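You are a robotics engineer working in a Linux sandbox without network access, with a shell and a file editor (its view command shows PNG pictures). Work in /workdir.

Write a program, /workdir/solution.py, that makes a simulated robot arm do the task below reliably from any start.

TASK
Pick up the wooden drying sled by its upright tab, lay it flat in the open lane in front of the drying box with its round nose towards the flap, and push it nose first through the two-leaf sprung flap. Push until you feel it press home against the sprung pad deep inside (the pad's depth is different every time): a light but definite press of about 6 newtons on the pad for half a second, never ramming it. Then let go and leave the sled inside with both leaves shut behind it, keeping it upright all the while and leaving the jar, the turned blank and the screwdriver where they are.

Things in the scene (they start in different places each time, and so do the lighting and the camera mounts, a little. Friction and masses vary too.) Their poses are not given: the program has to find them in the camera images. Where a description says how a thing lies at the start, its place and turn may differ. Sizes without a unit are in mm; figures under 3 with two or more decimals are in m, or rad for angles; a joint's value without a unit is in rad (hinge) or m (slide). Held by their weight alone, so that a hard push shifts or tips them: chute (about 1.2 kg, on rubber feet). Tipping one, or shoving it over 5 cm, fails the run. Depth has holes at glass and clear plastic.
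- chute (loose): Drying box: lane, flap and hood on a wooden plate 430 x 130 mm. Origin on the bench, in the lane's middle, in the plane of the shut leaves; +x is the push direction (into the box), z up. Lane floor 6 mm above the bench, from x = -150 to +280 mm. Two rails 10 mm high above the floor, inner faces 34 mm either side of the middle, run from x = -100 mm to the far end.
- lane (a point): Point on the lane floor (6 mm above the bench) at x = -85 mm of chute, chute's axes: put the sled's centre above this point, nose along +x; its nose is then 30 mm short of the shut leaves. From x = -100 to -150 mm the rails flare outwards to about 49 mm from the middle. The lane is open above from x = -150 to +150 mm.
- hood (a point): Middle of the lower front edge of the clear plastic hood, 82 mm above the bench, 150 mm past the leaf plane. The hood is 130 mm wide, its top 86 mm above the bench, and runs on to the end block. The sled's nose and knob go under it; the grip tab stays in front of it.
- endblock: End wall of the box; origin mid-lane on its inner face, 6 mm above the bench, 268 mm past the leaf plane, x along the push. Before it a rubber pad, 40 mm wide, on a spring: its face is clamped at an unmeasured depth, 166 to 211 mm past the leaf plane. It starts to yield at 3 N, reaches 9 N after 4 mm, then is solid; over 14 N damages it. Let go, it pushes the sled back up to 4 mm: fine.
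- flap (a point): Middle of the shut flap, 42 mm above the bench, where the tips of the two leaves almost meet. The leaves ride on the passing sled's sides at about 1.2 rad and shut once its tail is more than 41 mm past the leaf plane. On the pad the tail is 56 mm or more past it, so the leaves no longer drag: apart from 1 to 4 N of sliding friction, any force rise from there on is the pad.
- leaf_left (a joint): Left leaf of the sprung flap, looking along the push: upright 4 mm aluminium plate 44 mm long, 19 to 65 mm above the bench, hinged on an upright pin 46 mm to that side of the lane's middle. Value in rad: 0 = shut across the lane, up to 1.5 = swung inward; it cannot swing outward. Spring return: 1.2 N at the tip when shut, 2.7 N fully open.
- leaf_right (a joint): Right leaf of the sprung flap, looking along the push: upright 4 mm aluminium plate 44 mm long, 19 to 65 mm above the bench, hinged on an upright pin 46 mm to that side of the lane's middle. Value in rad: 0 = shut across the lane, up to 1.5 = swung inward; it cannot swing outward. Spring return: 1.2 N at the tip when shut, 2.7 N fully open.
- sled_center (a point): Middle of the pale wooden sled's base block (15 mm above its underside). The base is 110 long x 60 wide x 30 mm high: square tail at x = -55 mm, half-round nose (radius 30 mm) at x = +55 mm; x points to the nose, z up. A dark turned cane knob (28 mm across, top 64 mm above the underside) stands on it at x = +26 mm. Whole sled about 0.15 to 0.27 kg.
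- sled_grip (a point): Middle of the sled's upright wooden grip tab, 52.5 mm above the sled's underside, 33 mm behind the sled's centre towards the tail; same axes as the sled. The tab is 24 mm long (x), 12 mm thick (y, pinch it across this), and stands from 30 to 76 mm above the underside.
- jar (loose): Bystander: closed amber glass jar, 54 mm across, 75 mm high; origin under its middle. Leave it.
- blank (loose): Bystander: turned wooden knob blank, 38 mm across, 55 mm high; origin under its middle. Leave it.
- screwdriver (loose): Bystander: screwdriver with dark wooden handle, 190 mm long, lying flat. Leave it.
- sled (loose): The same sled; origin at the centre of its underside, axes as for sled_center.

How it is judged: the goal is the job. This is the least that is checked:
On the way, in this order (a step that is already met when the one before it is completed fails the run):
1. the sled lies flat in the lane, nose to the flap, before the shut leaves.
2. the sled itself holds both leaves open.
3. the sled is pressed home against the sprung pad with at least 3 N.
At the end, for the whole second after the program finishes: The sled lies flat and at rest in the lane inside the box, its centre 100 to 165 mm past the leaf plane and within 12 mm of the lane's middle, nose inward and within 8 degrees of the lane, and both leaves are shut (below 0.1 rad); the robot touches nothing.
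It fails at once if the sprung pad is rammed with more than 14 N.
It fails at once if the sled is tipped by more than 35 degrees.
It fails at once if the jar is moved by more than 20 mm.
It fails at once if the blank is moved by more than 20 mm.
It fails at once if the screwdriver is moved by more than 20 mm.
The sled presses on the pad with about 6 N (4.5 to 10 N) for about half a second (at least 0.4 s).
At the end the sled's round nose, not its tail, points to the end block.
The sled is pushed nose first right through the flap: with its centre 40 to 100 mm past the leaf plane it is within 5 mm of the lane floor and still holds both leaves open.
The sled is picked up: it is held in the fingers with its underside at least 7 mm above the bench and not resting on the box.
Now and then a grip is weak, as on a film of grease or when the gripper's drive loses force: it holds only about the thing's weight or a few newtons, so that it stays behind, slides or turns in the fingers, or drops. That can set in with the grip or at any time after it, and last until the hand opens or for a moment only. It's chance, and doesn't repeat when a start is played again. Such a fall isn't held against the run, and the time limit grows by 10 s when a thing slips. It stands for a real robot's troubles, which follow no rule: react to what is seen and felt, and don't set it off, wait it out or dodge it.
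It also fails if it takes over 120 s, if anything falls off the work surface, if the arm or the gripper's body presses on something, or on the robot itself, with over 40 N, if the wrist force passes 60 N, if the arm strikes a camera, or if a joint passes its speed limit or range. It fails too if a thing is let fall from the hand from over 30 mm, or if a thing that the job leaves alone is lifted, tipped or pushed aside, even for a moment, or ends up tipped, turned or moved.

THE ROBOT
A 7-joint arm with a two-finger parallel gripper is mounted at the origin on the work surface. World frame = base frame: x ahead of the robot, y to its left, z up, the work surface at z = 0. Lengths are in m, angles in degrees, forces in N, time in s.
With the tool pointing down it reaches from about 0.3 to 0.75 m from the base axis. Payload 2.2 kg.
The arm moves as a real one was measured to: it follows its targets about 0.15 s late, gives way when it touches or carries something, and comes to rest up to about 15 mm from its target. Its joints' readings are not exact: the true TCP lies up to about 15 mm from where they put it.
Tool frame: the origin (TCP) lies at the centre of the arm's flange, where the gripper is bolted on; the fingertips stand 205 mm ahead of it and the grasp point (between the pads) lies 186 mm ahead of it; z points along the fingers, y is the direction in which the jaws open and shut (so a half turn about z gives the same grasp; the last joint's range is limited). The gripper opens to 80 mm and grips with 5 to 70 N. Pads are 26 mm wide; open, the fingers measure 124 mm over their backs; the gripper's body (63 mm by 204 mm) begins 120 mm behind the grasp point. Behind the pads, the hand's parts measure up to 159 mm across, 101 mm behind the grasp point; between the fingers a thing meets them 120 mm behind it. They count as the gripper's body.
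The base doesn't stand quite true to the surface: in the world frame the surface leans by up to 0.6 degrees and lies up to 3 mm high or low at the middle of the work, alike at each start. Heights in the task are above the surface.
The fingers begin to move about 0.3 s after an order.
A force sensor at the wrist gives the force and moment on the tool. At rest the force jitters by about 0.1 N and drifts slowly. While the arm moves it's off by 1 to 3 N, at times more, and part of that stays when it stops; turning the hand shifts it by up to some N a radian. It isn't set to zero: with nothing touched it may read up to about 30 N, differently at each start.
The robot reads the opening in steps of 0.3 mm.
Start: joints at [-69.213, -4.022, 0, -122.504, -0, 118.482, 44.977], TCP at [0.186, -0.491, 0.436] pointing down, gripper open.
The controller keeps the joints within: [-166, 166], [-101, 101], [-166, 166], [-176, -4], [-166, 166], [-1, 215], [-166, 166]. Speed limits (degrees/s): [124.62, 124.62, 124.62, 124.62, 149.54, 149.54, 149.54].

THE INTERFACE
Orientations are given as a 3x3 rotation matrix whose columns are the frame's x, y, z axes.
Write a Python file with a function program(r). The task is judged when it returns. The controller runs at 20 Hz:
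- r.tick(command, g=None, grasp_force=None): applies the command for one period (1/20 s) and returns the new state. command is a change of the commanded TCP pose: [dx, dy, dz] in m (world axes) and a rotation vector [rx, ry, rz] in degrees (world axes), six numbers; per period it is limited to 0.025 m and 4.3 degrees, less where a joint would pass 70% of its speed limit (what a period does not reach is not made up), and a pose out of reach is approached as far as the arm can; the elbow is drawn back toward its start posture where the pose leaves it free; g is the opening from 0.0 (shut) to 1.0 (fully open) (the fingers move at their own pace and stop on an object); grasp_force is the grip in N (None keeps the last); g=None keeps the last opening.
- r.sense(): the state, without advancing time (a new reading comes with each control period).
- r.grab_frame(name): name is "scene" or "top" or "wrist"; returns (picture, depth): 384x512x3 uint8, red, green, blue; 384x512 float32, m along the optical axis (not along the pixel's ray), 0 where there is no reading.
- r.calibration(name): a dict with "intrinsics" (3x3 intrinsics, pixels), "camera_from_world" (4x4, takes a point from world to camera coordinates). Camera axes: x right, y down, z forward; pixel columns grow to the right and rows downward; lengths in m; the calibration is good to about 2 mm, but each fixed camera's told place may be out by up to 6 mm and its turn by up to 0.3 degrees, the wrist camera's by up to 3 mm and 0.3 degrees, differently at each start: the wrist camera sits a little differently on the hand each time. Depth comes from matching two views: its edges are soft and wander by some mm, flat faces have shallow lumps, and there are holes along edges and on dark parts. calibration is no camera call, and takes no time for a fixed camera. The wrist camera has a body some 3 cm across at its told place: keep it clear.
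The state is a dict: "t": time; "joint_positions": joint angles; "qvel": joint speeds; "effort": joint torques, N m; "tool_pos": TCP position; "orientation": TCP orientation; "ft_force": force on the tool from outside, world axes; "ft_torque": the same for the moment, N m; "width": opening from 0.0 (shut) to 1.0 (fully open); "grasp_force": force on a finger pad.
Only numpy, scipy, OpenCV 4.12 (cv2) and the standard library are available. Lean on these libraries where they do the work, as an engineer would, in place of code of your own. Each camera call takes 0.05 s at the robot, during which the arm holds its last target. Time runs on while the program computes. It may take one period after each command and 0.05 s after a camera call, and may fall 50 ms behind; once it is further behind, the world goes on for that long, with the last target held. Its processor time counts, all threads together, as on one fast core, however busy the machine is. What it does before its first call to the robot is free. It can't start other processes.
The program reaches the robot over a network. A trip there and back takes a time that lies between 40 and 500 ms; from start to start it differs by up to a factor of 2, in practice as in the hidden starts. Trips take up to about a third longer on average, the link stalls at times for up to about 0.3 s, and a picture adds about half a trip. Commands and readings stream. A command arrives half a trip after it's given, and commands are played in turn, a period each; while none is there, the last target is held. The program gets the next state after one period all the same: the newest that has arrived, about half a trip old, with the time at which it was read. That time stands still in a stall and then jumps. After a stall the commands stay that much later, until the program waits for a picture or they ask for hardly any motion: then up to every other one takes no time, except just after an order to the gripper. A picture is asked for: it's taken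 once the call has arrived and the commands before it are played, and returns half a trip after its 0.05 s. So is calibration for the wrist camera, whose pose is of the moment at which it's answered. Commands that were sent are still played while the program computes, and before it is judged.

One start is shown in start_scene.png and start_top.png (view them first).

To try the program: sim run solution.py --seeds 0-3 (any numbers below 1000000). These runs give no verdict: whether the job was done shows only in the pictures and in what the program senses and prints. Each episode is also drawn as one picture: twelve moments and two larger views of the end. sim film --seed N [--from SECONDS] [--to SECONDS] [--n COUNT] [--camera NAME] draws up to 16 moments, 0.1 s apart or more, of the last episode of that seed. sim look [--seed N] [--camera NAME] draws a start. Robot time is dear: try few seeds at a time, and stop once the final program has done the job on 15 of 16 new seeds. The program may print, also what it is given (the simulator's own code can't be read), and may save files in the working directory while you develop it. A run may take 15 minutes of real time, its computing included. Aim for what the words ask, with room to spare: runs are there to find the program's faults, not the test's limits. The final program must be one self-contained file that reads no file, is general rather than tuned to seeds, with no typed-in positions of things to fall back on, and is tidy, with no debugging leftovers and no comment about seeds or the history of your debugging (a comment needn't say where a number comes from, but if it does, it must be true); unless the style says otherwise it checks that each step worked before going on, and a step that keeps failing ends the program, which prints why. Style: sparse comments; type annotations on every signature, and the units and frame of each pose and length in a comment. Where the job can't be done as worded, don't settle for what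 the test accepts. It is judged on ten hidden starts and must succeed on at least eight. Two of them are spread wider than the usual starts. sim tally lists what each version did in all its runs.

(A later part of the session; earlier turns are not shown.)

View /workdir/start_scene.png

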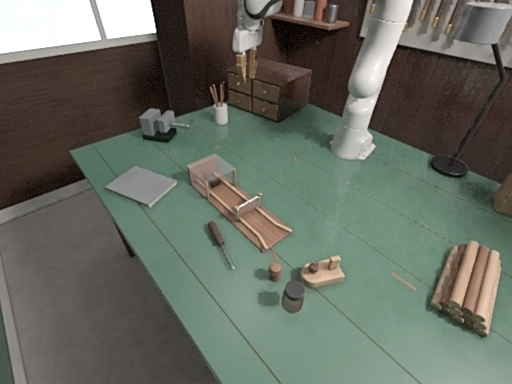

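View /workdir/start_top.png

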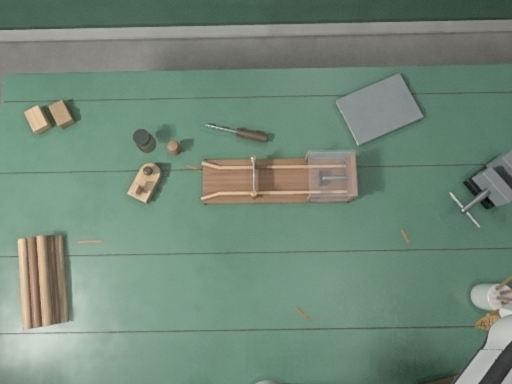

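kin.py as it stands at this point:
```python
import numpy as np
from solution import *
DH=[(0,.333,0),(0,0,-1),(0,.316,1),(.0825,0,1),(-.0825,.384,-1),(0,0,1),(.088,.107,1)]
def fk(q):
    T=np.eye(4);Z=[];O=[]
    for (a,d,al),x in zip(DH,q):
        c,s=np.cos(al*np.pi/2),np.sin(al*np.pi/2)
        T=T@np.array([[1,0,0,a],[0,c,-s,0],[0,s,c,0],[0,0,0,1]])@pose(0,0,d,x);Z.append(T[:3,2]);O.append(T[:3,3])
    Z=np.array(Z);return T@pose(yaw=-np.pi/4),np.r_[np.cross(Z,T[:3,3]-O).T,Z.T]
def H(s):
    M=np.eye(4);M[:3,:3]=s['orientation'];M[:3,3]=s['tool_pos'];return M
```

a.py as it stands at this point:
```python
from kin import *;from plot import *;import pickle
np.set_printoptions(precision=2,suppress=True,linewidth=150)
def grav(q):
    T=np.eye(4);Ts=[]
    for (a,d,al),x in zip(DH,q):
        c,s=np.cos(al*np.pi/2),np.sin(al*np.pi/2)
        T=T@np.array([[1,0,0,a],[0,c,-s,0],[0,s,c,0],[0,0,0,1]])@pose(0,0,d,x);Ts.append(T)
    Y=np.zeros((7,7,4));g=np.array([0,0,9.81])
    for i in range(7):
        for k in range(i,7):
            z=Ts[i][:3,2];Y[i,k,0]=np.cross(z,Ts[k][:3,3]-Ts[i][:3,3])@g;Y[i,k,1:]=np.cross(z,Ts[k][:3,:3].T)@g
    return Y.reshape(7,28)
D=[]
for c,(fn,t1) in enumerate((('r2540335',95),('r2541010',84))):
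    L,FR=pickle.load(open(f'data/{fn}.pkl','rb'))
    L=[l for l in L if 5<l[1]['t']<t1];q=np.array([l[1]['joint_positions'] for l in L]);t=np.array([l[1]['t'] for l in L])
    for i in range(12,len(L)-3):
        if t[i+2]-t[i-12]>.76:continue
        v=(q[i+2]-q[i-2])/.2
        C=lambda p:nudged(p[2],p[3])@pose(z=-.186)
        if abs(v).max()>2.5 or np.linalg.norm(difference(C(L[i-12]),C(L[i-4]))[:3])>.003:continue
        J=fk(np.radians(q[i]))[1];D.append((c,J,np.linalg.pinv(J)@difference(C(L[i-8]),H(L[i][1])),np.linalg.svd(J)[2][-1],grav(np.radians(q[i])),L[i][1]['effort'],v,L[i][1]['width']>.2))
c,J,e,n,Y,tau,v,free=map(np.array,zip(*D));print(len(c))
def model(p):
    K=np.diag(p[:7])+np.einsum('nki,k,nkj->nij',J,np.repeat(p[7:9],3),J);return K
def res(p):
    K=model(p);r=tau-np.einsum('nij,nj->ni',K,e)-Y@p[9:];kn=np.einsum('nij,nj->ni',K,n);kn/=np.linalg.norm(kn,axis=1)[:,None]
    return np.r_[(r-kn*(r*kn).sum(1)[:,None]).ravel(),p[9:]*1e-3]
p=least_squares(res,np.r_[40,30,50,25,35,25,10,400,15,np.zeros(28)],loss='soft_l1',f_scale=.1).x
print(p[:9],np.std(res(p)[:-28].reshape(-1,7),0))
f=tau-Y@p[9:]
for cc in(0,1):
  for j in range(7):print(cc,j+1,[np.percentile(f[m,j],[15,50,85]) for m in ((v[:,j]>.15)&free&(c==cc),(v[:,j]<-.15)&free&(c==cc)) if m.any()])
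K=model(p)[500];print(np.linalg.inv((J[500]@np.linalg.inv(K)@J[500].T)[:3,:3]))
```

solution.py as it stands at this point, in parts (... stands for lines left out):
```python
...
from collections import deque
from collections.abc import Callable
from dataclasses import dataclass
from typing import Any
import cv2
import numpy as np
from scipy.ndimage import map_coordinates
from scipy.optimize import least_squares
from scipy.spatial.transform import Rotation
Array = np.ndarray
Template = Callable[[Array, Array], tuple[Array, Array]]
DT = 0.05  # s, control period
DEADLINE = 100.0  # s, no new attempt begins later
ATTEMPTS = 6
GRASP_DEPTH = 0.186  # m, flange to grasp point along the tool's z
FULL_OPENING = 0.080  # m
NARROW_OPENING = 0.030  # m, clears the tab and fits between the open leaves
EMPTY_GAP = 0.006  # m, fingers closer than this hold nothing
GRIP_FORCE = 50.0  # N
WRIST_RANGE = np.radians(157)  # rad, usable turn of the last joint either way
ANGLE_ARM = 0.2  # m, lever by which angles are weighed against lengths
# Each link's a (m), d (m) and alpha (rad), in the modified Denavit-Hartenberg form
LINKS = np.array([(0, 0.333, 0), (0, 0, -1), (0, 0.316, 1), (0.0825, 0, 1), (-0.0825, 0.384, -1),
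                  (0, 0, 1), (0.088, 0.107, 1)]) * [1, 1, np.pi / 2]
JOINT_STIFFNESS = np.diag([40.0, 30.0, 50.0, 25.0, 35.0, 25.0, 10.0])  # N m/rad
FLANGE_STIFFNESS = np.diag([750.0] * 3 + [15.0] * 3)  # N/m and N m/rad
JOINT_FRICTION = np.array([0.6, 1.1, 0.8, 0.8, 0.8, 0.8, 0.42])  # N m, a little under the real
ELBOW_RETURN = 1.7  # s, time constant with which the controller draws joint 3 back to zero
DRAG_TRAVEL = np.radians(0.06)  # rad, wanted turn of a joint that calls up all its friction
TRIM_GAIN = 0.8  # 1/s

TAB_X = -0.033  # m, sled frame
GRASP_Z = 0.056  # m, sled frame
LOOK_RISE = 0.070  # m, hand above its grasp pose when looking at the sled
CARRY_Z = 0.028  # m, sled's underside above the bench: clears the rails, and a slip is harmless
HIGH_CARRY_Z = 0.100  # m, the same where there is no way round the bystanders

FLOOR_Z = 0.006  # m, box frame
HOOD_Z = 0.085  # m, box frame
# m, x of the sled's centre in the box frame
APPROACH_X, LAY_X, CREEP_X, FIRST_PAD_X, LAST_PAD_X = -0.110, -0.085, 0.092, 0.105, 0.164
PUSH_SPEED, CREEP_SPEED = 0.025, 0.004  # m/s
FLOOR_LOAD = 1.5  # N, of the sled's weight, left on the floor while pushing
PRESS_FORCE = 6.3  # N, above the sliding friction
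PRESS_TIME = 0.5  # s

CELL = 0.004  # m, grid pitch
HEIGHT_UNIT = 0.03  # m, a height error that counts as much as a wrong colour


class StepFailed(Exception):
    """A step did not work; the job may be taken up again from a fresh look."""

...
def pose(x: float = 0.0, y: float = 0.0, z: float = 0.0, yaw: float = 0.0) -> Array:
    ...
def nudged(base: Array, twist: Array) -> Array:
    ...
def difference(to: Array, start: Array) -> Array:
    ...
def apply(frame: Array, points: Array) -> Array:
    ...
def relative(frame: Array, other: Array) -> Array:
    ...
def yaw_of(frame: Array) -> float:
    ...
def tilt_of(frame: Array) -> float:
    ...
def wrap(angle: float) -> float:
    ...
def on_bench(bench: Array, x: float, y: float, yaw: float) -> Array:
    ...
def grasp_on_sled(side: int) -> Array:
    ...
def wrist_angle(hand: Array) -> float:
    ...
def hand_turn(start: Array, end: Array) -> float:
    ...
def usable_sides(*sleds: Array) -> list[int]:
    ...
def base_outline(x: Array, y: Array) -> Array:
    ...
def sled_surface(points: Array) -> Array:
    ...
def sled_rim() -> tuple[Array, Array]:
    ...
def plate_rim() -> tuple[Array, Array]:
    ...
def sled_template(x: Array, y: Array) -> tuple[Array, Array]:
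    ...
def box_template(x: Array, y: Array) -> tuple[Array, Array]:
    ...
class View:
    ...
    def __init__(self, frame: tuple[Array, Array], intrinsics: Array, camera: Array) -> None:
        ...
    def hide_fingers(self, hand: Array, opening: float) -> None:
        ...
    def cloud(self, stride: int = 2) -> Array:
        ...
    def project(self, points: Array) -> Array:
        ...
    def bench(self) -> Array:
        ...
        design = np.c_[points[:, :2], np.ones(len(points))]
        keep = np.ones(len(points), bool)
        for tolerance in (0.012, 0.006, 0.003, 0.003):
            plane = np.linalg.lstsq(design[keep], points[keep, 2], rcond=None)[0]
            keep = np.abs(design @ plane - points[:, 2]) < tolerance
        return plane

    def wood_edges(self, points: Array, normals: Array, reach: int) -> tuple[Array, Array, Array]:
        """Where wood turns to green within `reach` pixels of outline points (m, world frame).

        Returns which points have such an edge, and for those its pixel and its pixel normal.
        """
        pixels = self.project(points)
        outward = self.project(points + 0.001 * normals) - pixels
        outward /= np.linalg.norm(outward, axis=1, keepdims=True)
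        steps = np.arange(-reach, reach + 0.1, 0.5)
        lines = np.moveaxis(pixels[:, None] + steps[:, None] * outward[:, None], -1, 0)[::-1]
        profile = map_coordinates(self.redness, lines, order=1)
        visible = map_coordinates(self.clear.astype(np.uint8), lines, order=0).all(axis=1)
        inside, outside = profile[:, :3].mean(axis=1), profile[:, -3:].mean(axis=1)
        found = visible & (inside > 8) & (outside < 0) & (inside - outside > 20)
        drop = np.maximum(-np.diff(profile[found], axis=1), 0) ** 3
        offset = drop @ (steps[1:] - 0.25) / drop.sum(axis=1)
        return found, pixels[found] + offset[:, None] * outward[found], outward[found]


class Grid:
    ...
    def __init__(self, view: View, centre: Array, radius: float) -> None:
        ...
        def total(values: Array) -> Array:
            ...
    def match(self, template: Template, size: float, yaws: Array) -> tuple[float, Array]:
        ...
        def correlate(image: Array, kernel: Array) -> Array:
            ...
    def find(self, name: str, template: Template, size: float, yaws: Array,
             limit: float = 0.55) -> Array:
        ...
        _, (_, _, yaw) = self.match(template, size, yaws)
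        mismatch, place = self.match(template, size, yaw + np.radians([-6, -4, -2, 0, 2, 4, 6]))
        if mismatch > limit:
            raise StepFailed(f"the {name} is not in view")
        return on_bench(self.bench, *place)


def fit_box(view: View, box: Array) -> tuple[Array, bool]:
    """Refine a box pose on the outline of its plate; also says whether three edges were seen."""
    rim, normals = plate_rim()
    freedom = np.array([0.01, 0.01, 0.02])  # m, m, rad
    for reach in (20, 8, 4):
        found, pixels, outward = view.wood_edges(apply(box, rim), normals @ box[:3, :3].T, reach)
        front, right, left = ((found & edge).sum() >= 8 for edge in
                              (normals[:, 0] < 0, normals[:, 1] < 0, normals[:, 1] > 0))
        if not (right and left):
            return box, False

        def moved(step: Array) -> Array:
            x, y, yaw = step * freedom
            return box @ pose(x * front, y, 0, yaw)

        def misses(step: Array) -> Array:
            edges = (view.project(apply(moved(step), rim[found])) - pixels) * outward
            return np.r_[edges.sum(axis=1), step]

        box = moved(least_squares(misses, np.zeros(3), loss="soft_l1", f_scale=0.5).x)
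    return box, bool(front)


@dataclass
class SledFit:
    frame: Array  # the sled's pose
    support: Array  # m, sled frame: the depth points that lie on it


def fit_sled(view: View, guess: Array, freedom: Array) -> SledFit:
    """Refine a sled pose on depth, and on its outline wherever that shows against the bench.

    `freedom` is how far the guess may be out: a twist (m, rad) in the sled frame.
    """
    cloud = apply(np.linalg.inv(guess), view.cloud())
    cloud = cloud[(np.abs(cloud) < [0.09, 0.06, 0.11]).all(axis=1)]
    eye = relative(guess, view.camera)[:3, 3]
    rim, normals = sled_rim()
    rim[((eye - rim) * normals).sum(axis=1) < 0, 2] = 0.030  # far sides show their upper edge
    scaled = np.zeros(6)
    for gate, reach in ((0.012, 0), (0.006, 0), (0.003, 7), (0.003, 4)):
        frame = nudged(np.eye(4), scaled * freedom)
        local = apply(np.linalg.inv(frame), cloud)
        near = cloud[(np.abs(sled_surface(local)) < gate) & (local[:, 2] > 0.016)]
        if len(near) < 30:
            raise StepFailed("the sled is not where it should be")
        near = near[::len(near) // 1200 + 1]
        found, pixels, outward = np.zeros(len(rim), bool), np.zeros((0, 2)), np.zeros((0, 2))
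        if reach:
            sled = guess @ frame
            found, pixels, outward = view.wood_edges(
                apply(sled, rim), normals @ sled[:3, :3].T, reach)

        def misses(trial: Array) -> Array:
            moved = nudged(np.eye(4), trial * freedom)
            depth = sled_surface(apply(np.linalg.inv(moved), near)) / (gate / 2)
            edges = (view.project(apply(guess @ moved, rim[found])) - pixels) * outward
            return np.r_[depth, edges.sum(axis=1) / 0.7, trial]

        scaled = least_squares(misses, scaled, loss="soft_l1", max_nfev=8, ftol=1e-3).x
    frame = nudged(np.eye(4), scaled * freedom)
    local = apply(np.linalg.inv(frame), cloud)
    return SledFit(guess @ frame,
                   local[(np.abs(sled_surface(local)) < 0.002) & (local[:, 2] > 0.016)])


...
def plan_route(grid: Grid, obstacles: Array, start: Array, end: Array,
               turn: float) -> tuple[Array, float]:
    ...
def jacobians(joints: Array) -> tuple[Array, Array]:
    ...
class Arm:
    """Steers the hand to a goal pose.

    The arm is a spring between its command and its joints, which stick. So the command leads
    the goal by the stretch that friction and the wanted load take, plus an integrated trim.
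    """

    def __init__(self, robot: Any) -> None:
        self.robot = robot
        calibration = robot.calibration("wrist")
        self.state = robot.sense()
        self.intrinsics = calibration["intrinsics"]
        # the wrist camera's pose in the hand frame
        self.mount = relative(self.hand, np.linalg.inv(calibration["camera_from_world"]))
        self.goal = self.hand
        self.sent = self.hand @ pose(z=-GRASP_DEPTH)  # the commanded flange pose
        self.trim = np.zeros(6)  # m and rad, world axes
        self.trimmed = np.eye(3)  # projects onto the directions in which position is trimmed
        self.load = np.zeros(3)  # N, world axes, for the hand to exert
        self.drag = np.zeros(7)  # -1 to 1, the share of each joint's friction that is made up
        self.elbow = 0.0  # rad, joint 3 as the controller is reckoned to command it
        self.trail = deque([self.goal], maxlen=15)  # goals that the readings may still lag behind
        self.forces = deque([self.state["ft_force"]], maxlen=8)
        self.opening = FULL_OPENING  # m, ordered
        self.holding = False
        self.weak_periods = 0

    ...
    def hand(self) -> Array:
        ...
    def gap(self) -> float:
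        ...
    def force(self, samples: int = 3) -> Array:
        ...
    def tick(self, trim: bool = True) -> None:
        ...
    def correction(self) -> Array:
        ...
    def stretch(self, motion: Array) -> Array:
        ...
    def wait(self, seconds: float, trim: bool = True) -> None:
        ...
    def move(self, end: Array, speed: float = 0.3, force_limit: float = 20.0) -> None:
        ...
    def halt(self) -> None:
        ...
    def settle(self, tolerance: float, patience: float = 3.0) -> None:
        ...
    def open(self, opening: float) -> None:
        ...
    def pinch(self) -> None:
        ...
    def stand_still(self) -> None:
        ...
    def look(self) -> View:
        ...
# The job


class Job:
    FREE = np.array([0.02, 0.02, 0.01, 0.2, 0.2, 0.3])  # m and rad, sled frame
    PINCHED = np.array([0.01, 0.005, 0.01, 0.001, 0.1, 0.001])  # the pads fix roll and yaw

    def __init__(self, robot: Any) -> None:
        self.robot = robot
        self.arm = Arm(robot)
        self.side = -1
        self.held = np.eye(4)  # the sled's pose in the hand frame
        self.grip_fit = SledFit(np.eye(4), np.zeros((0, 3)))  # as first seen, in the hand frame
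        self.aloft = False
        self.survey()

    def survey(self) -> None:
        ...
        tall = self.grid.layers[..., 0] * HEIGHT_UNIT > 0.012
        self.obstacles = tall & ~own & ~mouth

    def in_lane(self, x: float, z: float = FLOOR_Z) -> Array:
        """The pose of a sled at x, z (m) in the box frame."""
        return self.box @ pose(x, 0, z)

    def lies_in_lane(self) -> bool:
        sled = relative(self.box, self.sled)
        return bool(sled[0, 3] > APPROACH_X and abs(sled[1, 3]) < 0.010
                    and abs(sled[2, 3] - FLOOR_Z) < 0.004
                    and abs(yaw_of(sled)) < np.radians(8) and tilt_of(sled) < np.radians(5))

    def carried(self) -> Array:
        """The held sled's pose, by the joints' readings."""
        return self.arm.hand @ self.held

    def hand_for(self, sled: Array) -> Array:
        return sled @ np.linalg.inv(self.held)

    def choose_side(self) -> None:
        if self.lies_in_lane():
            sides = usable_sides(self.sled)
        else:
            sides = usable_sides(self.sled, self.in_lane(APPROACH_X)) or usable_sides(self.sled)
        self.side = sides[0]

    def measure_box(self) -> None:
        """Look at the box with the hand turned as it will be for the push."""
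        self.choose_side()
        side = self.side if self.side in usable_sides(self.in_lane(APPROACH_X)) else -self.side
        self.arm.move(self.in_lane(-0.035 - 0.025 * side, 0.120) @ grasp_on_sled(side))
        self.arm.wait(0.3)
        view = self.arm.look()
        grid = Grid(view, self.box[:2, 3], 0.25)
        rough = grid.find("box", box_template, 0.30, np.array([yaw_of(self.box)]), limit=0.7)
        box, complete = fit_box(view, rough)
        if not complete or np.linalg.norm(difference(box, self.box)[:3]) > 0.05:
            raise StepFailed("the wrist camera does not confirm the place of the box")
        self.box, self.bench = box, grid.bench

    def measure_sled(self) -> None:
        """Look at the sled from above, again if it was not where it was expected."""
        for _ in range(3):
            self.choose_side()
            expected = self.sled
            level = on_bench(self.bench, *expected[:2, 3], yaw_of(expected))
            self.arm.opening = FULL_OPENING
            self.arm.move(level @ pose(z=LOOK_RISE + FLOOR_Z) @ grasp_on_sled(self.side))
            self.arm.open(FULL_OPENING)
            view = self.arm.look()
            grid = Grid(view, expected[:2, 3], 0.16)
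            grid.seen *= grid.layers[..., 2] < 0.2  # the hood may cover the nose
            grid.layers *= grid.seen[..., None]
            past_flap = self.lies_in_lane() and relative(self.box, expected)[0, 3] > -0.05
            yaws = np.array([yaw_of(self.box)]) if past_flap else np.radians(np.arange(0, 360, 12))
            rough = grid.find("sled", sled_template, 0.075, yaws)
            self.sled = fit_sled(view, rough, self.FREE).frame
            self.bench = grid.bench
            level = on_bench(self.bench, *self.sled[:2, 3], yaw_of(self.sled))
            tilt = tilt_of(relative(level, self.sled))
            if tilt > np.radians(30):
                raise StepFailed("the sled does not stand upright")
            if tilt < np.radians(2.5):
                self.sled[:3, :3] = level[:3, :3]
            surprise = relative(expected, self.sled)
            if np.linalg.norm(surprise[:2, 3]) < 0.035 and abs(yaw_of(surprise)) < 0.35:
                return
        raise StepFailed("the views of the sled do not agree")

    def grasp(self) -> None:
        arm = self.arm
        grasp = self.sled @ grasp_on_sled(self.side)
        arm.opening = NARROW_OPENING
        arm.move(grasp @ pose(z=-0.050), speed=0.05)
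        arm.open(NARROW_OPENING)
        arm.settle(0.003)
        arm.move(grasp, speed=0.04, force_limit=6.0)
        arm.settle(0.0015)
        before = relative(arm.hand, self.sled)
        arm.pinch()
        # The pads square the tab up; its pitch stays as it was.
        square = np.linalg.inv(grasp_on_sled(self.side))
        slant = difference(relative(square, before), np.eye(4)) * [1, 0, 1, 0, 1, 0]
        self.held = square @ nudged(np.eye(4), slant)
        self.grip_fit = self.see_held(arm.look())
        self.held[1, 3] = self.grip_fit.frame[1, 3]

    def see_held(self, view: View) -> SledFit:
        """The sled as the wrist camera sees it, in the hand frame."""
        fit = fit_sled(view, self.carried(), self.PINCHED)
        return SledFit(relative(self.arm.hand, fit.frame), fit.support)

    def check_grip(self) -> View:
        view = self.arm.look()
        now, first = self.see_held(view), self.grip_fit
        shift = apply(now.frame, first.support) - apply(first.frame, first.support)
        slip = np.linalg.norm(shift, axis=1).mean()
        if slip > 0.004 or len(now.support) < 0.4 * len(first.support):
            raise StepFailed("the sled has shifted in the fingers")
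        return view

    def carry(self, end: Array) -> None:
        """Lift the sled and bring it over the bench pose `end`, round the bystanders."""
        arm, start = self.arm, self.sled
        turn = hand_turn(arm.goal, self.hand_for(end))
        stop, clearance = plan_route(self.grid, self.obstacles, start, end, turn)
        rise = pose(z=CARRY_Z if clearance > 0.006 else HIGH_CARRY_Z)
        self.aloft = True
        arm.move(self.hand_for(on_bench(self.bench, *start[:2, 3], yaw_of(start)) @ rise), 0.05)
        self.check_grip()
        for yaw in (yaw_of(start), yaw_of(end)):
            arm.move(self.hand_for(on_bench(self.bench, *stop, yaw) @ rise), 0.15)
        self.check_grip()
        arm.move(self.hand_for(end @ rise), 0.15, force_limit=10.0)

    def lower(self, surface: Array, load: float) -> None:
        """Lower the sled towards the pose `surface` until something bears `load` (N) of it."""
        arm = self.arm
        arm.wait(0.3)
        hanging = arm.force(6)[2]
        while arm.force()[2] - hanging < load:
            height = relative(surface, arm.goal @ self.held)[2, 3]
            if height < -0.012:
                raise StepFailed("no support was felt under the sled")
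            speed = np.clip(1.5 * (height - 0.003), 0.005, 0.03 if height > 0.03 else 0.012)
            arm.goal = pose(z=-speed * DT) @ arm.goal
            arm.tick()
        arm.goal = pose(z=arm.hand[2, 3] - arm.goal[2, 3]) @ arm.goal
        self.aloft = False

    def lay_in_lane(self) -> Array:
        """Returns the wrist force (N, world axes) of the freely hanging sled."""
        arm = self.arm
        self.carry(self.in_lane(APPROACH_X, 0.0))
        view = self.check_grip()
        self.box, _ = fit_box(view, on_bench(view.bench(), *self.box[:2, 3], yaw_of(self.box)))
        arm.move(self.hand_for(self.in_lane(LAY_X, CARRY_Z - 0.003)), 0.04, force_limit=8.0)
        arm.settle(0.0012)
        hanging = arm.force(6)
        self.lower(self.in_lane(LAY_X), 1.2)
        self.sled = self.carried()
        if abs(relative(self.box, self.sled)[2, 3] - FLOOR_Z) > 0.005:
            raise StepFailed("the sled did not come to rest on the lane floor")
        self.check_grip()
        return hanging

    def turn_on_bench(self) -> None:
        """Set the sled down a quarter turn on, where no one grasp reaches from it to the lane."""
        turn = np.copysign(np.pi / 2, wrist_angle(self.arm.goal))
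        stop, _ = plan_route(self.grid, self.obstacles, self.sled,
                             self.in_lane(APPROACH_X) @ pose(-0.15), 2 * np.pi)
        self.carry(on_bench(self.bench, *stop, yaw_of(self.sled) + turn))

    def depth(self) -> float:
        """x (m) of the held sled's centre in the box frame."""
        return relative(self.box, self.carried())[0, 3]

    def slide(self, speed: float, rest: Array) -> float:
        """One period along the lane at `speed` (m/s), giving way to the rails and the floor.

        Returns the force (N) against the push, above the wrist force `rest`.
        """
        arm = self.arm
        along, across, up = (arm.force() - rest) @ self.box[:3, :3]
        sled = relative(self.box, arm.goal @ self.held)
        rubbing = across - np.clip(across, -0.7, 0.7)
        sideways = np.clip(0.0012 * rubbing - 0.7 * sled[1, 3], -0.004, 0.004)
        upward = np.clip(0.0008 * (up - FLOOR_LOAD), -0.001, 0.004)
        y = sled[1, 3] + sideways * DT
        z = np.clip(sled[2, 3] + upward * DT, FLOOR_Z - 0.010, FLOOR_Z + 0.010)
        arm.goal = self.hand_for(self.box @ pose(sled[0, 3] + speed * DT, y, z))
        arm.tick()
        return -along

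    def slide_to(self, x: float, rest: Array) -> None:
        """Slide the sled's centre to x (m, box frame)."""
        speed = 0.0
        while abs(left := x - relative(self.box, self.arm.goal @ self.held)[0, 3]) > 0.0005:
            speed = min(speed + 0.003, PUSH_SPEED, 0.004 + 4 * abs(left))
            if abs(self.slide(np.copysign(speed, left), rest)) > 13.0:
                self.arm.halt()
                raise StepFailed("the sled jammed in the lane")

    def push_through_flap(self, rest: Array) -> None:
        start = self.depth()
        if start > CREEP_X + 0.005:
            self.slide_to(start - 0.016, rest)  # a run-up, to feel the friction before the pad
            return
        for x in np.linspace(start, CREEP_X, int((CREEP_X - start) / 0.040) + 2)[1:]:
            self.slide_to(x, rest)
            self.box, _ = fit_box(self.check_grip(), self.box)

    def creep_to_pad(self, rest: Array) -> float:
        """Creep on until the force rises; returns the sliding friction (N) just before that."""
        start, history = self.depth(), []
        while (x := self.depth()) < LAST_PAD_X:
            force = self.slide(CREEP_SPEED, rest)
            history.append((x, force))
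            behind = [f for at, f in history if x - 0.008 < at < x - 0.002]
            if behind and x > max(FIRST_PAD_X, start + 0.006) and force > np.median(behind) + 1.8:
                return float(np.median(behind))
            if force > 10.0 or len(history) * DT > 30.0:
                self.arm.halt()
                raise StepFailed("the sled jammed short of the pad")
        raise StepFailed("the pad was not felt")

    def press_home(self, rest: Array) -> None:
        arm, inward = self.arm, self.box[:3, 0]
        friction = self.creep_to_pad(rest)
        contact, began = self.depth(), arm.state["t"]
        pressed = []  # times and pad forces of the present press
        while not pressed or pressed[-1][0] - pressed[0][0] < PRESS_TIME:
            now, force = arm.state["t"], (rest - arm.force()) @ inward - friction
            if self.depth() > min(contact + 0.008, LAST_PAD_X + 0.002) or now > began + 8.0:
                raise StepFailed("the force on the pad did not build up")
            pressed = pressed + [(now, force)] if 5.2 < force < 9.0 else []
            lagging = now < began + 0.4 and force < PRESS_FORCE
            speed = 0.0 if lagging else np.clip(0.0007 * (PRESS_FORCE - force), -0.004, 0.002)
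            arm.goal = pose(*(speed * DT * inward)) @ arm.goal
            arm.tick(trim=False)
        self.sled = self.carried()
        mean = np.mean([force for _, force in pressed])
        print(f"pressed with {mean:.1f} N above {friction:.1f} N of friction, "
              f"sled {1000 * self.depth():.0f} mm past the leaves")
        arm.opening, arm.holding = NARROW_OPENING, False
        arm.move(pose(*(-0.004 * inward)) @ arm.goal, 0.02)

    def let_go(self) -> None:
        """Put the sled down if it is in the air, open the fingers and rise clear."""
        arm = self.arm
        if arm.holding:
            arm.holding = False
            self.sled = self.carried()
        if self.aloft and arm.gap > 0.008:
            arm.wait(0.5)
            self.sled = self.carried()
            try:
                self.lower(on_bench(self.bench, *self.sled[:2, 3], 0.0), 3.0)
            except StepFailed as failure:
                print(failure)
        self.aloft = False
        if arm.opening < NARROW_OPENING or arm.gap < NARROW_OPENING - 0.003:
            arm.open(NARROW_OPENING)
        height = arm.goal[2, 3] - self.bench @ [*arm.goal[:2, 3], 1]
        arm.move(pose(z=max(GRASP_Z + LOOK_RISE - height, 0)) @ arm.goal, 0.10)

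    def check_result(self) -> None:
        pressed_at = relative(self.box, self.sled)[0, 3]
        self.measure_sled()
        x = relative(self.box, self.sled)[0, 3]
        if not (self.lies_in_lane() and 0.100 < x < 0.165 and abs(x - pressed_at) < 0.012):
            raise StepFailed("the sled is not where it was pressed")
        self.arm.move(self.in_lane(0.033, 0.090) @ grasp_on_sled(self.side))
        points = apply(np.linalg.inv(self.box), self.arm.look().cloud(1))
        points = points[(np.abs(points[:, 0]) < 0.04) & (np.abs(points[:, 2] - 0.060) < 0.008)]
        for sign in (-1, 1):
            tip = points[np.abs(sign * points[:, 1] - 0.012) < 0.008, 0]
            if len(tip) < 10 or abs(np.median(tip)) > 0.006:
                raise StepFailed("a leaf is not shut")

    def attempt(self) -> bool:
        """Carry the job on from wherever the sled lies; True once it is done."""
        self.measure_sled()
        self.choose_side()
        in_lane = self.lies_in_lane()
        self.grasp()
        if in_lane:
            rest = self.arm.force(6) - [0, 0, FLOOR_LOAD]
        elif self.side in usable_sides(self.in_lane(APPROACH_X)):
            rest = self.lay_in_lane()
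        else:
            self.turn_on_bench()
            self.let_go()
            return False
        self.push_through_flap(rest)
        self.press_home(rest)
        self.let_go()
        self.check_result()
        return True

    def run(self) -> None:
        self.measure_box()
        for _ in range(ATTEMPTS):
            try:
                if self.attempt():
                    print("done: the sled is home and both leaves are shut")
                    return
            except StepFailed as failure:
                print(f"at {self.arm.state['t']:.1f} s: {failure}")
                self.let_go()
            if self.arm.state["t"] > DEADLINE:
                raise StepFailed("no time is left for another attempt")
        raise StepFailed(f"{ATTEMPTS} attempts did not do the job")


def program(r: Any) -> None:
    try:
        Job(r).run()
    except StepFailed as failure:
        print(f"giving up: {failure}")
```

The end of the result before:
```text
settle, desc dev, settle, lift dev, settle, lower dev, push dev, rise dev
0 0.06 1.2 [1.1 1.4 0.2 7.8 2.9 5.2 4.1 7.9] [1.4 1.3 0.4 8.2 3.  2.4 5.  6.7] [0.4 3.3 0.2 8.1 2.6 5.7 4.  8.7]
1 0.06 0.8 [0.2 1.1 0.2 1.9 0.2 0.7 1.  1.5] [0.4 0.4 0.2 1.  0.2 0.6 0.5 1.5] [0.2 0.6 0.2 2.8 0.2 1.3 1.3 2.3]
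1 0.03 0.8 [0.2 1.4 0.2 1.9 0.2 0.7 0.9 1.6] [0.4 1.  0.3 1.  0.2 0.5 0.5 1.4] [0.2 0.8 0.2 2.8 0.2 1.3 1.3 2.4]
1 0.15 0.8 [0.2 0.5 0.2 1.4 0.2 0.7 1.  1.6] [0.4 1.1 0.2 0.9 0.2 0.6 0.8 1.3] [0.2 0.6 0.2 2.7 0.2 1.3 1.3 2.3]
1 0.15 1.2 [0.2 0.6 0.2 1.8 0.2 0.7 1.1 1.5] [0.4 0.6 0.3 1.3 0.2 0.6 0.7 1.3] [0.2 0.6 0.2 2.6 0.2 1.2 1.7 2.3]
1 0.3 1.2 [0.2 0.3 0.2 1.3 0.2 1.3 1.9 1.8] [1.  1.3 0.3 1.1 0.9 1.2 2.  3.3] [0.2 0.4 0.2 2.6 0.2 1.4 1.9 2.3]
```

```bash
cd /workdir; python3 - <<'E'
s=open('solution.py').read()
def rep(a,b):
    global s
    assert s.count(a)==1,a
    s=s.replace(a,b)
def between(a,b,new):
    global s
    i=s.index(a);j=s.index(b,i);s=s[:i]+new+s[j:]
rep('np.radians(0.06)','np.radians(0.1)');rep('TRIM_GAIN = 0.8','TRIM_GAIN = 0.9')
rep('FLOOR_LOAD = 1.5  # N, of the sled\'s weight, left on the floor while pushing','SLED_WEIGHT = 2.0  # N, roughly\nFLOOR_LOAD = 9.0  # N, of the sled on the floor while pushing, so that the box does not skid')
rep('PRESS_FORCE = 6.3','PRESS_FORCE = 6.8')
between('def fit_box','@dataclass','''def fit_box(view: View, guess: Array) -> tuple[Array, bool]:
    """Refine a box pose on the bench in view, the outline of its plate and its hinge posts.

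    What the view does not show stays as guessed; also says whether it showed everything.
    """
    box = on_bench(view.bench(), *guess[:2, 3], yaw_of(guess))
    local = apply(np.linalg.inv(box), view.points)
    raised = view.measured & (local[..., 2] > 0.024)
    usable = view.clear & (cv2.dilate(raised.astype(np.uint8), np.ones((5, 5), np.uint8)) == 0)
    rim, normals = plate_rim()
    for reach in (16, 7, 4):
        found, pixels, outward = view.wood_edges(
            apply(box, rim), normals @ box[:3, :3].T, reach, usable)
        front, right, left = ((found & edge).sum() >= least for edge, least in (
            (normals[:, 0] < 0, 20), (normals[:, 1] < 0, 4), (normals[:, 1] > 0, 4)))
        if not (right or left):
            return box, False
        sides = rim[found & (normals[:, 0] == 0), 0]
        long_sides = len(sides) >= 40
        pivot = pose(sides.mean())

        def moved(step: Array) -> Array:
            shift = pose(0.01 * step[0] * front, 0.01 * step[1], 0, 0.02 * step[2] * long_sides)
            return box @ pivot @ shift @ np.linalg.inv(pivot)

        def misses(step: Array) -> Array:
            edges = (view.project(apply(moved(step), rim[found])) - pixels) * outward
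            return np.r_[edges.sum(axis=1), step]

        box = moved(least_squares(misses, np.zeros(3), loss="soft_l1", f_scale=0.5).x)
    if not front:
        box = box @ pose(post_offset(view, box))
    return box, bool(front and long_sides)


def post_offset(view: View, box: Array) -> float:
    """x (m, box frame) at which the caps of the hinge posts are seen; 0 if they are not."""
    x, y, z = apply(np.linalg.inv(box), view.cloud(1)).T
    offsets = []
    for sign in (-1, 1):
        cap = x[(np.abs(x) < 0.035) & (np.abs(sign * y - 0.052) < 0.006) & (np.abs(z - 0.076) < 0.006)]
        if len(cap) > 100:
            low, high = np.percentile(cap, [3, 97])
            if 0.012 < high - low < 0.022:
                offsets.append((low + high) / 2)
    return float(np.mean(offsets)) if offsets else 0.0


''')
rep('''normals: Array, reach: int) -> tuple[Array, Array, Array]:''','''normals: Array, reach: int,
                   usable: Array) -> tuple[Array, Array, Array]:''')
rep('map_coordinates(self.clear.astype','map_coordinates(usable.astype')
rep('normals @ sled[:3, :3].T, reach)','normals @ sled[:3, :3].T, reach, view.clear)')
between('    def lies_in_lane','    def carried','''    def level(self, sled: Array) -> Array:
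        """The pose on the bench beneath a sled pose."""
        return on_bench(self.bench, *sled[:2, 3], yaw_of(sled))

    def is_at_flap(self) -> bool:
        """Whether the sled has entered the flap; from there on it must not be lifted."""
        x, y, _ = relative(self.box, self.sled)[:3, 3]
        return bool(-0.050 < x < 0.280 and abs(y) < 0.030)

    def lies_in_lane(self) -> bool:
        sled = relative(self.box, self.sled)
        return bool(APPROACH_X < sled[0, 3] < 0.280 and abs(sled[1, 3]) < 0.010
                    and abs(relative(self.level(self.sled), self.sled)[2, 3] - FLOOR_Z) < 0.004
                    and abs(yaw_of(sled)) < np.radians(8) and tilt_of(sled) < np.radians(4))

''')
between('    def choose_side','def program','''    def choose_side(self) -> None:
        if self.is_at_flap() or self.lies_in_lane():
            sides = usable_sides(self.sled)
        else:
            sides = usable_sides(self.sled, self.in_lane(APPROACH_X)) or usable_sides(self.sled)
        if self.side not in sides:
            self.side = sides[0]

    def measure_box(self) -> None:
        """Look at the box with the hand turned as it will be for the push."""
        self.choose_side()
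        side = self.side if self.side in usable_sides(self.in_lane(APPROACH_X)) else -self.side
        self.arm.move(self.in_lane(-0.035 - 0.025 * side, 0.120) @ grasp_on_sled(side))
        self.arm.stand_still()
        view = self.arm.look()
        grid = Grid(view, self.box[:2, 3], 0.25)
        rough = grid.find("box", box_template, 0.30, np.array([yaw_of(self.box)]), limit=0.7)
        box, complete = fit_box(view, rough)
        if not complete or np.linalg.norm(difference(box, self.box)[:3]) > 0.05:
            raise StepFailed("the wrist camera does not confirm the place of the box")
        self.box, self.bench = box, grid.bench

    def measure_sled(self) -> None:
        """Look at the sled from above, again if it was not where it was expected."""
        for _ in range(3):
            self.choose_side()
            expected, inside = self.sled, self.is_at_flap()
            back = 0.05 if inside and self.side > 0 else 0.0  # keeps the camera off the hood
            self.arm.opening = FULL_OPENING
            self.arm.move(self.level(expected) @ pose(-back, 0, LOOK_RISE + FLOOR_Z)
                          @ grasp_on_sled(self.side))
            self.arm.stand_still()
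            self.arm.open(FULL_OPENING)
            view = self.arm.look()
            grid = Grid(view, expected[:2, 3], 0.16)
            grid.seen *= grid.layers[..., 2] < 0.2  # the hood may cover the nose
            grid.layers *= grid.seen[..., None]
            yaws = np.array([yaw_of(self.box)]) if inside else np.radians(np.arange(0, 360, 12))
            self.sled = fit_sled(view, grid.find("sled", sled_template, 0.075, yaws), FREE).frame
            self.bench = grid.bench
            if (np.abs(relative(self.box, self.sled)[:2, 3]) < [0.2, 0.06]).all():
                self.box, _ = fit_box(view, self.box)
            tilt = tilt_of(relative(self.level(self.sled), self.sled))
            if tilt > np.radians(30):
                raise StepFailed("the sled does not stand upright")
            if tilt < np.radians(2.5):
                self.sled[:3, :3] = self.level(self.sled)[:3, :3]
            surprise = relative(expected, self.sled)
            if np.linalg.norm(surprise[:2, 3]) < 0.045 and abs(yaw_of(surprise)) < 0.5:
                return
        raise StepFailed("the views of the sled do not agree")

    def grasp(self) -> Array:
        """Pinch the tab; returns the wrist force (N, world axes) of the empty hand there."""
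        arm = self.arm
        grasp = self.sled @ grasp_on_sled(self.side)
        arm.opening = NARROW_OPENING
        arm.move(grasp @ pose(z=-0.050), 0.08)
        arm.open(NARROW_OPENING)
        arm.settle(0.003)
        arm.move(grasp, 0.04, force_limit=6.0)
        arm.settle(0.0015)
        before, empty = relative(arm.hand, self.sled), arm.force(6)
        arm.pinch()
        # The pads square the tab up; its pitch stays as it was.
        square = np.linalg.inv(grasp_on_sled(self.side))
        slant = difference(relative(square, before), np.eye(4)) * [1, 0, 1, 0, 1, 0]
        self.held = square @ nudged(np.eye(4), slant)
        self.grip_fit = self.see_held(arm.look())
        self.held[:2, 3] += self.grip_fit.shift_from(self.held).mean(axis=0)[:2]
        if np.linalg.norm(self.held[:3, 3] - square[:3, 3]) > 0.008:
            raise StepFailed("the fingers are not on the middle of the tab")
        return empty

    def see_held(self, view: View) -> SledFit:
        """The sled as the wrist camera sees it, in the hand frame."""
        fit = fit_sled(view, self.carried(), PINCHED)
        return SledFit(relative(self.arm.hand, fit.frame), fit.support)

    def check_grip(self, tolerance: float = 0.002) -> View:
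        """Make sure that the sled has moved by less than `tolerance` (m) in the fingers."""
        view = self.arm.look()
        now, first = self.see_held(view), self.grip_fit
        slip = np.linalg.norm(first.shift_from(now.frame), axis=1).mean()
        if slip > tolerance or len(now.support) < 0.25 * len(first.support):
            raise StepFailed("the sled has shifted in the fingers")
        return view

    def carry(self, end: Array) -> None:
        """Lift the sled and bring it over the bench pose `end`, round the bystanders."""
        arm, start = self.arm, self.level(self.sled)
        turn = hand_turn(arm.goal, self.hand_for(end))
        stop, clearance = plan_route(self.grid, self.obstacles, start, end, turn)
        rise = pose(z=CARRY_Z if clearance > 0.006 else HIGH_CARRY_Z)
        self.aloft = True
        arm.move(self.hand_for(start @ rise), 0.05, force_limit=12.0)
        self.check_grip()
        for yaw in (yaw_of(start), yaw_of(end)):
            arm.move(self.hand_for(on_bench(self.bench, *stop, yaw) @ rise), 0.15, force_limit=12.0)
        legs = int(np.linalg.norm(end[:2, 3] - stop) / 0.13) + 1
        for place in np.linspace(stop, end[:2, 3], legs + 1)[1:]:
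            self.check_grip()
            arm.move(self.hand_for(on_bench(self.bench, *place, yaw_of(end)) @ rise), 0.10,
                     force_limit=4.0)

    def lower(self, surface: Array, load: float) -> None:
        """Lower the sled towards the pose `surface` until something bears `load` (N) of it."""
        arm = self.arm
        hanging = arm.force(6)[2]
        while arm.force()[2] - hanging < load:
            height = relative(surface, arm.goal @ self.held)[2, 3]
            if height < -0.015:
                raise StepFailed("no support was felt under the sled")
            speed = np.clip(1.5 * height, 0.007, 0.03 if height > 0.03 else 0.012)
            arm.goal = pose(z=-speed * DT) @ arm.goal
            arm.tick()
        arm.halt()
        self.aloft = False

    def lay_in_lane(self) -> Array:
        """Returns the wrist force (N, world axes) of the freely hanging sled."""
        arm = self.arm
        self.carry(self.in_lane(APPROACH_X, 0.0))
        arm.move(self.hand_for(self.in_lane(LAY_X, CARRY_Z)), 0.05, force_limit=4.0)
        arm.stand_still()
        self.box, _ = fit_box(arm.look(), self.box)
        arm.move(self.hand_for(self.in_lane(LAY_X, CARRY_Z - 0.003)), 0.04, force_limit=4.0)
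        arm.settle(0.0015)
        hanging = arm.force(6)
        self.lower(self.in_lane(LAY_X), 2.0)
        self.check_grip()
        if abs(relative(self.box, self.carried())[2, 3] - FLOOR_Z) > 0.005:
            raise StepFailed("the sled did not come to rest on the lane floor")
        return hanging

    def turn_on_bench(self) -> None:
        """Take the sled a quarter turn on, where no one grasp reaches from it to the lane."""
        turn = np.copysign(np.pi / 2, wrist_angle(self.arm.goal))
        stop, _ = plan_route(self.grid, self.obstacles, self.sled, self.sled, 2 * np.pi)
        self.carry(on_bench(self.bench, *stop, yaw_of(self.sled) + turn))

    def depth(self) -> float:
        """x (m) of the held sled's centre in the box frame."""
        return relative(self.box, self.carried())[0, 3]

    def slide(self, speed: float, hanging: Array) -> float:
        """One period along the lane at `speed` (m/s), bearing down and giving way to the rails.

        Returns the force (N) against the push; `hanging` is the wrist force of the free sled.
        """
        arm, axes = self.arm, self.box[:3, :3]
        along, across, up = (arm.force() - hanging) @ axes
        sled = relative(self.box, arm.goal @ self.held)
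        rubbing = across - np.clip(across, -1.0, 1.0)
        y = sled[1, 3] + DT * np.clip(0.001 * rubbing - 0.7 * sled[1, 3], -0.004, 0.004)
        z = sled[2, 3] + DT * np.clip(FLOOR_Z - sled[2, 3], -0.002, 0.002)
        bearing = -arm.load @ axes[:, 2] + 0.9 * DT * (self.floor_load - up)
        arm.load = -np.clip(bearing, 0, self.floor_load + 8) * axes[:, 2]
        arm.trimmed = np.outer(axes[:, 1], axes[:, 1])
        arm.goal = self.hand_for(self.box @ pose(sled[0, 3] + speed * DT, y, z))
        arm.tick()
        return -along

    def slide_to(self, x: float, hanging: Array) -> None:
        """Slide the sled's centre to x (m, box frame)."""
        speed = 0.0
        while abs(left := x - relative(self.box, self.arm.goal @ self.held)[0, 3]) > 0.0005:
            speed = min(speed + 0.004, PUSH_SPEED, 0.006 + 5 * abs(left))
            if abs(self.slide(np.copysign(speed, left), hanging)) > 15.0:
                raise StepFailed("the sled jammed in the lane")

    def push_through_flap(self, hanging: Array) -> None:
        start = self.depth()
        if start > CREEP_X - 0.005:
            self.slide_to(start - 0.020, hanging)  # a run-up, to feel the friction before the pad
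            for _ in range(20):
                self.slide(0.0, hanging)
            return
        for x in np.linspace(start, CREEP_X, int((CREEP_X - start) / 0.040) + 2)[1:]:
            self.slide_to(x, hanging)
            self.box, _ = fit_box(self.check_grip(0.003), self.box)

    def creep_to_pad(self, hanging: Array) -> float:
        """Creep on until the force rises; returns the sliding friction (N) just before that."""
        start, history = self.depth(), []
        while (x := self.depth()) < LAST_PAD_X:
            force = self.slide(CREEP_SPEED, hanging)
            history.append((x, force))
            behind = [f for at, f in history if x - 0.007 < at < x - 0.0015]
            if behind and x > max(FIRST_PAD_X, start + 0.007) and force > np.median(behind) + 2.0:
                return float(np.median(behind))
            if force > 12.0 or len(history) * DT > 30.0:
                raise StepFailed("the sled jammed short of the pad")
        raise StepFailed("the pad was not felt")

    def press_home(self, hanging: Array) -> None:
        arm = self.arm
        friction = self.creep_to_pad(hanging)
        contact, began, force = self.depth(), arm.state["t"], 2.0
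        pressed = []  # times and pad forces of the present press
        while not pressed or pressed[-1][0] - pressed[0][0] < PRESS_TIME:
            speed = np.clip(0.0009 * (PRESS_FORCE - force), -0.004, CREEP_SPEED)
            force = self.slide(speed, hanging) - friction
            pressed = pressed + [(arm.state["t"], force)] if 5.3 < force < 9.0 else []
            if self.depth() > contact + 0.008 or arm.state["t"] > began + 8.0:
                self.floor_load = FLOOR_LOAD + 7.0  # in case it is the box that gives way
                raise StepFailed("the force on the pad did not build up")
        print(f"pressed with {np.mean(pressed, axis=0)[1]:.1f} N above {friction:.1f} N of "
              f"friction, {1000 * self.depth():.0f} mm past the leaves")

    def let_go(self) -> None:
        """Put the sled down if it is in the air, open the fingers and rise clear."""
        arm = self.arm
        arm.halt()
        if arm.holding:
            arm.holding = False
            arm.stand_still()
            self.sled = self.carried()
        if self.aloft and arm.gap > EMPTY_GAP:
            try:
                self.lower(self.level(self.sled), 3.0)
            except StepFailed as failure:
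                print(failure)
        self.aloft = False
        if arm.opening < NARROW_OPENING:
            arm.open(NARROW_OPENING)
        height = arm.goal[2, 3] - self.bench @ [*arm.goal[:2, 3], 1]
        arm.move(pose(z=max(FLOOR_Z + GRASP_Z + LOOK_RISE - height, 0)) @ arm.goal, 0.10)

    def check_result(self) -> None:
        pressed = self.sled
        self.measure_sled()
        x = relative(self.box, self.sled)[0, 3]
        if abs(relative(pressed, self.sled)[0, 3]) > 0.010:
            raise StepFailed("the sled is not where the hand pressed")
        if not (self.lies_in_lane() and 0.100 < x < 0.165):
            raise StepFailed("the sled does not lie home in the lane")
        self.arm.move(self.in_lane(0.033, 0.090) @ grasp_on_sled(self.side))
        self.arm.stand_still()
        view = self.arm.look()
        x, y, z = apply(np.linalg.inv(fit_box(view, self.box)[0]), view.cloud(1)).T
        for sign in (-1, 1):
            tip = x[(np.abs(x) < 0.04) & (np.abs(sign * y - 0.012) < 0.008) & (np.abs(z - 0.06) < 0.008)]
            if len(tip) < 10 or abs(np.median(tip)) > 0.005:
                raise StepFailed("a leaf is not shut")

    def attempt(self) -> bool:
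        """Carry the job on from wherever the sled lies; True once it is done."""
        self.measure_sled()
        self.choose_side()
        in_lane = self.is_at_flap() or self.lies_in_lane()
        hanging = self.grasp() - [0, 0, SLED_WEIGHT]
        if not in_lane:
            if self.side not in usable_sides(self.in_lane(APPROACH_X)):
                self.turn_on_bench()
                self.let_go()
                return False
            hanging = self.lay_in_lane()
        self.push_through_flap(hanging)
        self.press_home(hanging)
        self.let_go()
        self.check_result()
        return True

    def run(self) -> None:
        self.measure_box()
        for _ in range(ATTEMPTS):
            try:
                if self.attempt():
                    print("done: the sled is home and both leaves are shut")
                    return
            except StepFailed as failure:
                print(f"at {self.arm.state['t']:.1f} s: {failure}")
                self.let_go()
            if self.arm.state["t"] > DEADLINE:
                raise StepFailed("no time is left for another attempt")
        raise StepFailed(f"{ATTEMPTS} attempts did not do the job")


''')
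between('    FREE = np','    def __init__(self, robot','')
rep('''CELL = 0.004''','''# m and rad, sled frame: how far a guess of the sled's pose may be out
FREE = np.array([0.02, 0.02, 0.01, 0.2, 0.2, 0.3])
PINCHED = np.array([0.01, 0.005, 0.01, 0.001, 0.1, 0.001])  # the pads fix roll and yaw

CELL = 0.004''')
rep('''        self.aloft = False
        self.survey()''','''        self.aloft = False
        self.floor_load = FLOOR_LOAD
        self.survey()''')
rep('''the depth points that lie on it
''','''the depth points that lie on it

    def shift_from(self, other: Array) -> Array:
        """How far (m) each of those points lies from its place on a sled at another pose."""
        return apply(self.frame, self.support) - apply(other, self.support)
''')
open('solution.py','w').write(s)
E
cat > a.py <<'E'
from kin import *;import pickle
np.set_printoptions(precision=1,suppress=True,linewidth=150)
for fn,t1 in(('r2540335',97),('r2541010',85)):
  L,FR=pickle.load(open(f'data/{fn}.pkl','rb'));box0=FR[2][4][3]
  for f in FR:
    if f[0]!='wrist' or f[2]['t']>t1:continue
    s=f[2];mount,K,held,box=f[4];h=H(s)@pose(z=.186);v=View(f[1],K,h@mount);v.hide_fingers(h,s['width']*.08)
    b,ok=fit_box(v,box0);P=apply(np.linalg.inv(b),v.cloud(1));o=[]
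    for sg in(1,-1):
        c=P[(abs(P[:,0])<.03)&(abs(P[:,1]*sg-.05)<.02)&(P[:,2]>.068)&(P[:,2]<.09)]
        if len(c)>30:o+=[len(c),np.percentile(c,[3,97],axis=0).T.ravel()*1e3]
    print(f[3],round(s['t'],1),ok,relative(box0,b)[:3,3]*1e3,np.degrees(yaw_of(b)).round(2),round(post_offset(v,b)*1e3,1),*o)
E
python3 a.py
```

```text
measure_box 6.1 True [ 0.  -0.1  0. ] -107.31 1.7 372 [-4.   8.5 43.  58.  68.9 77.7] 163 [ -5.8   8.5 -49.8 -43.7  68.9  77.9]
measure_sled 8.9 False [ 0.3  0.  10.2] -107.3 0.0
grasp 14.7 False [0.2 0.  8.1] -107.3 0.0
check_grip 16.7 False [0.2 0.  8.2] -107.3 0.0
check_grip 19.1 False [0.2 0.  6.7] -107.3 0.0
check_grip 21.7 False [ 0.1 -2.5  3.1] -107.3 0.0
measure_sled 32.7 True [-3.4 -0.8  2.5] -107.27 0.0 128 [-6.3 -0.1 44.2 55.1 68.5 77.2] 112 [ -6.7  -1.6 -55.3 -45.6  68.5  77. ]
measure_sled 46.5 True [-3.6 -1.   2.5] -107.26 0.0 58 [-6.2 -1.2 46.3 53.8 68.2 76. ]
grasp 53.7 False [-5.5  0.2  2.4] -107.3 0.0
check_grip 56.1 True [-5.2 -0.7  1.7] -107.58 0.0
check_grip 58.4 True [-4.9 -0.9  1. ] -107.58 0.0
check_grip 60.9 False [-0.  -0.9 -0.1] -107.42 0.0
check_grip 63.4 False [-0.  -1.6 -1. ] -107.75 0.0 954 [-11.1  -1.7  44.   58.3  69.2  77.8] 950 [-11.1  -1.1 -56.2 -43.4  69.6  77.7]
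check_grip 65.9 False [-4.6 -1.7 -1.8] -107.66 0.0 1518 [-6.6  6.2 44.2 58.3 70.  77.7] 1630 [ -6.6   7.1 -57.5 -43.4  70.5  77.8]
measure_sled 86.2 False [ 5.8 -0.5 -3. ] -107.91 0.0 647 [-6.   6.1 43.8 57.7 69.1 77.9] 715 [ -6.6   6.4 -57.5 -44.   69.4  77.8]
grasp 96.0 False [ 3.1 -0.6 -2.7] -107.88 0.0 1737 [-6.7  6.6 43.9 57.9 69.9 77.8] 1795 [ -6.8   7.  -58.  -44.2  69.8  77.8]
measure_box 6.3 True [ 0. -0. -0.] -75.14 0.9 405 [-5.9  8.6 44.1 57.7 68.7 77.4] 407 [ -6.3   8.6 -56.1 -43.4  69.   77.6]
measure_sled 9.8 False [ 0.1 -0.   3.8] -75.12 0.0
grasp 16.6 False [ 0.1 -0.   2.8] -75.12 0.0
check_grip 18.6 False [ 0.1 -0.   3. ] -75.12 0.0
check_grip 22.1 False [ 0.1 -0.   5.8] -75.12 0.0
check_grip 24.8 False [0.  2.  2.3] -75.12 0.0
measure_sled 33.6 True [-2.7  1.9  1.9] -74.97 0.0 35 [-5.7 -2.8 47.  54.  68.1 73.5]
grasp 43.3 False [0.  1.6 1.6] -75.12 0.0
check_grip 45.8 True [-5.  2.  1.] -74.7 0.0
check_grip 48.3 True [-4.4  1.2  0.3] -74.9 0.0
check_grip 50.8 False [-0.   0.8 -0.6] -74.88 0.0
check_grip 53.2 False [-0.   0.1 -1.4] -75.13 0.0 819 [-10.4  -1.5  44.1  56.8  69.5  77.7] 920 [-10.7  -1.  -56.4 -42.4  70.3  77.6]
check_grip 55.7 False [-3.4 -0.3 -2.3] -75.01 -0.0 1481 [-6.6  6.3 44.2 58.4 70.  77.6] 1491 [ -6.4   6.5 -57.5 -43.3  69.6  77.7]
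measure_sled 74.1 False [-0.8 -1.7 -3.4] -75.03 0.0 736 [-6.2  6.4 44.  58.3 69.6 77.7] 757 [ -6.8   6.2 -57.  -43.2  69.6  77.8]
measure_sled 75.2 False [-0.5 -1.4 -3.2] -75.0 -0.0 705 [-6.2  6.8 44.1 57.3 69.4 77.6] 726 [ -7.    6.  -57.1 -43.8  69.3  77.6]
grasp 84.7 False [-3.5 -0.2 -2.9] -75.22 0.0 1637 [-6.9  6.1 43.9 57.9 70.1 77.6] 1751 [ -6.4   7.  -57.9 -43.8  70.   77.7]
```

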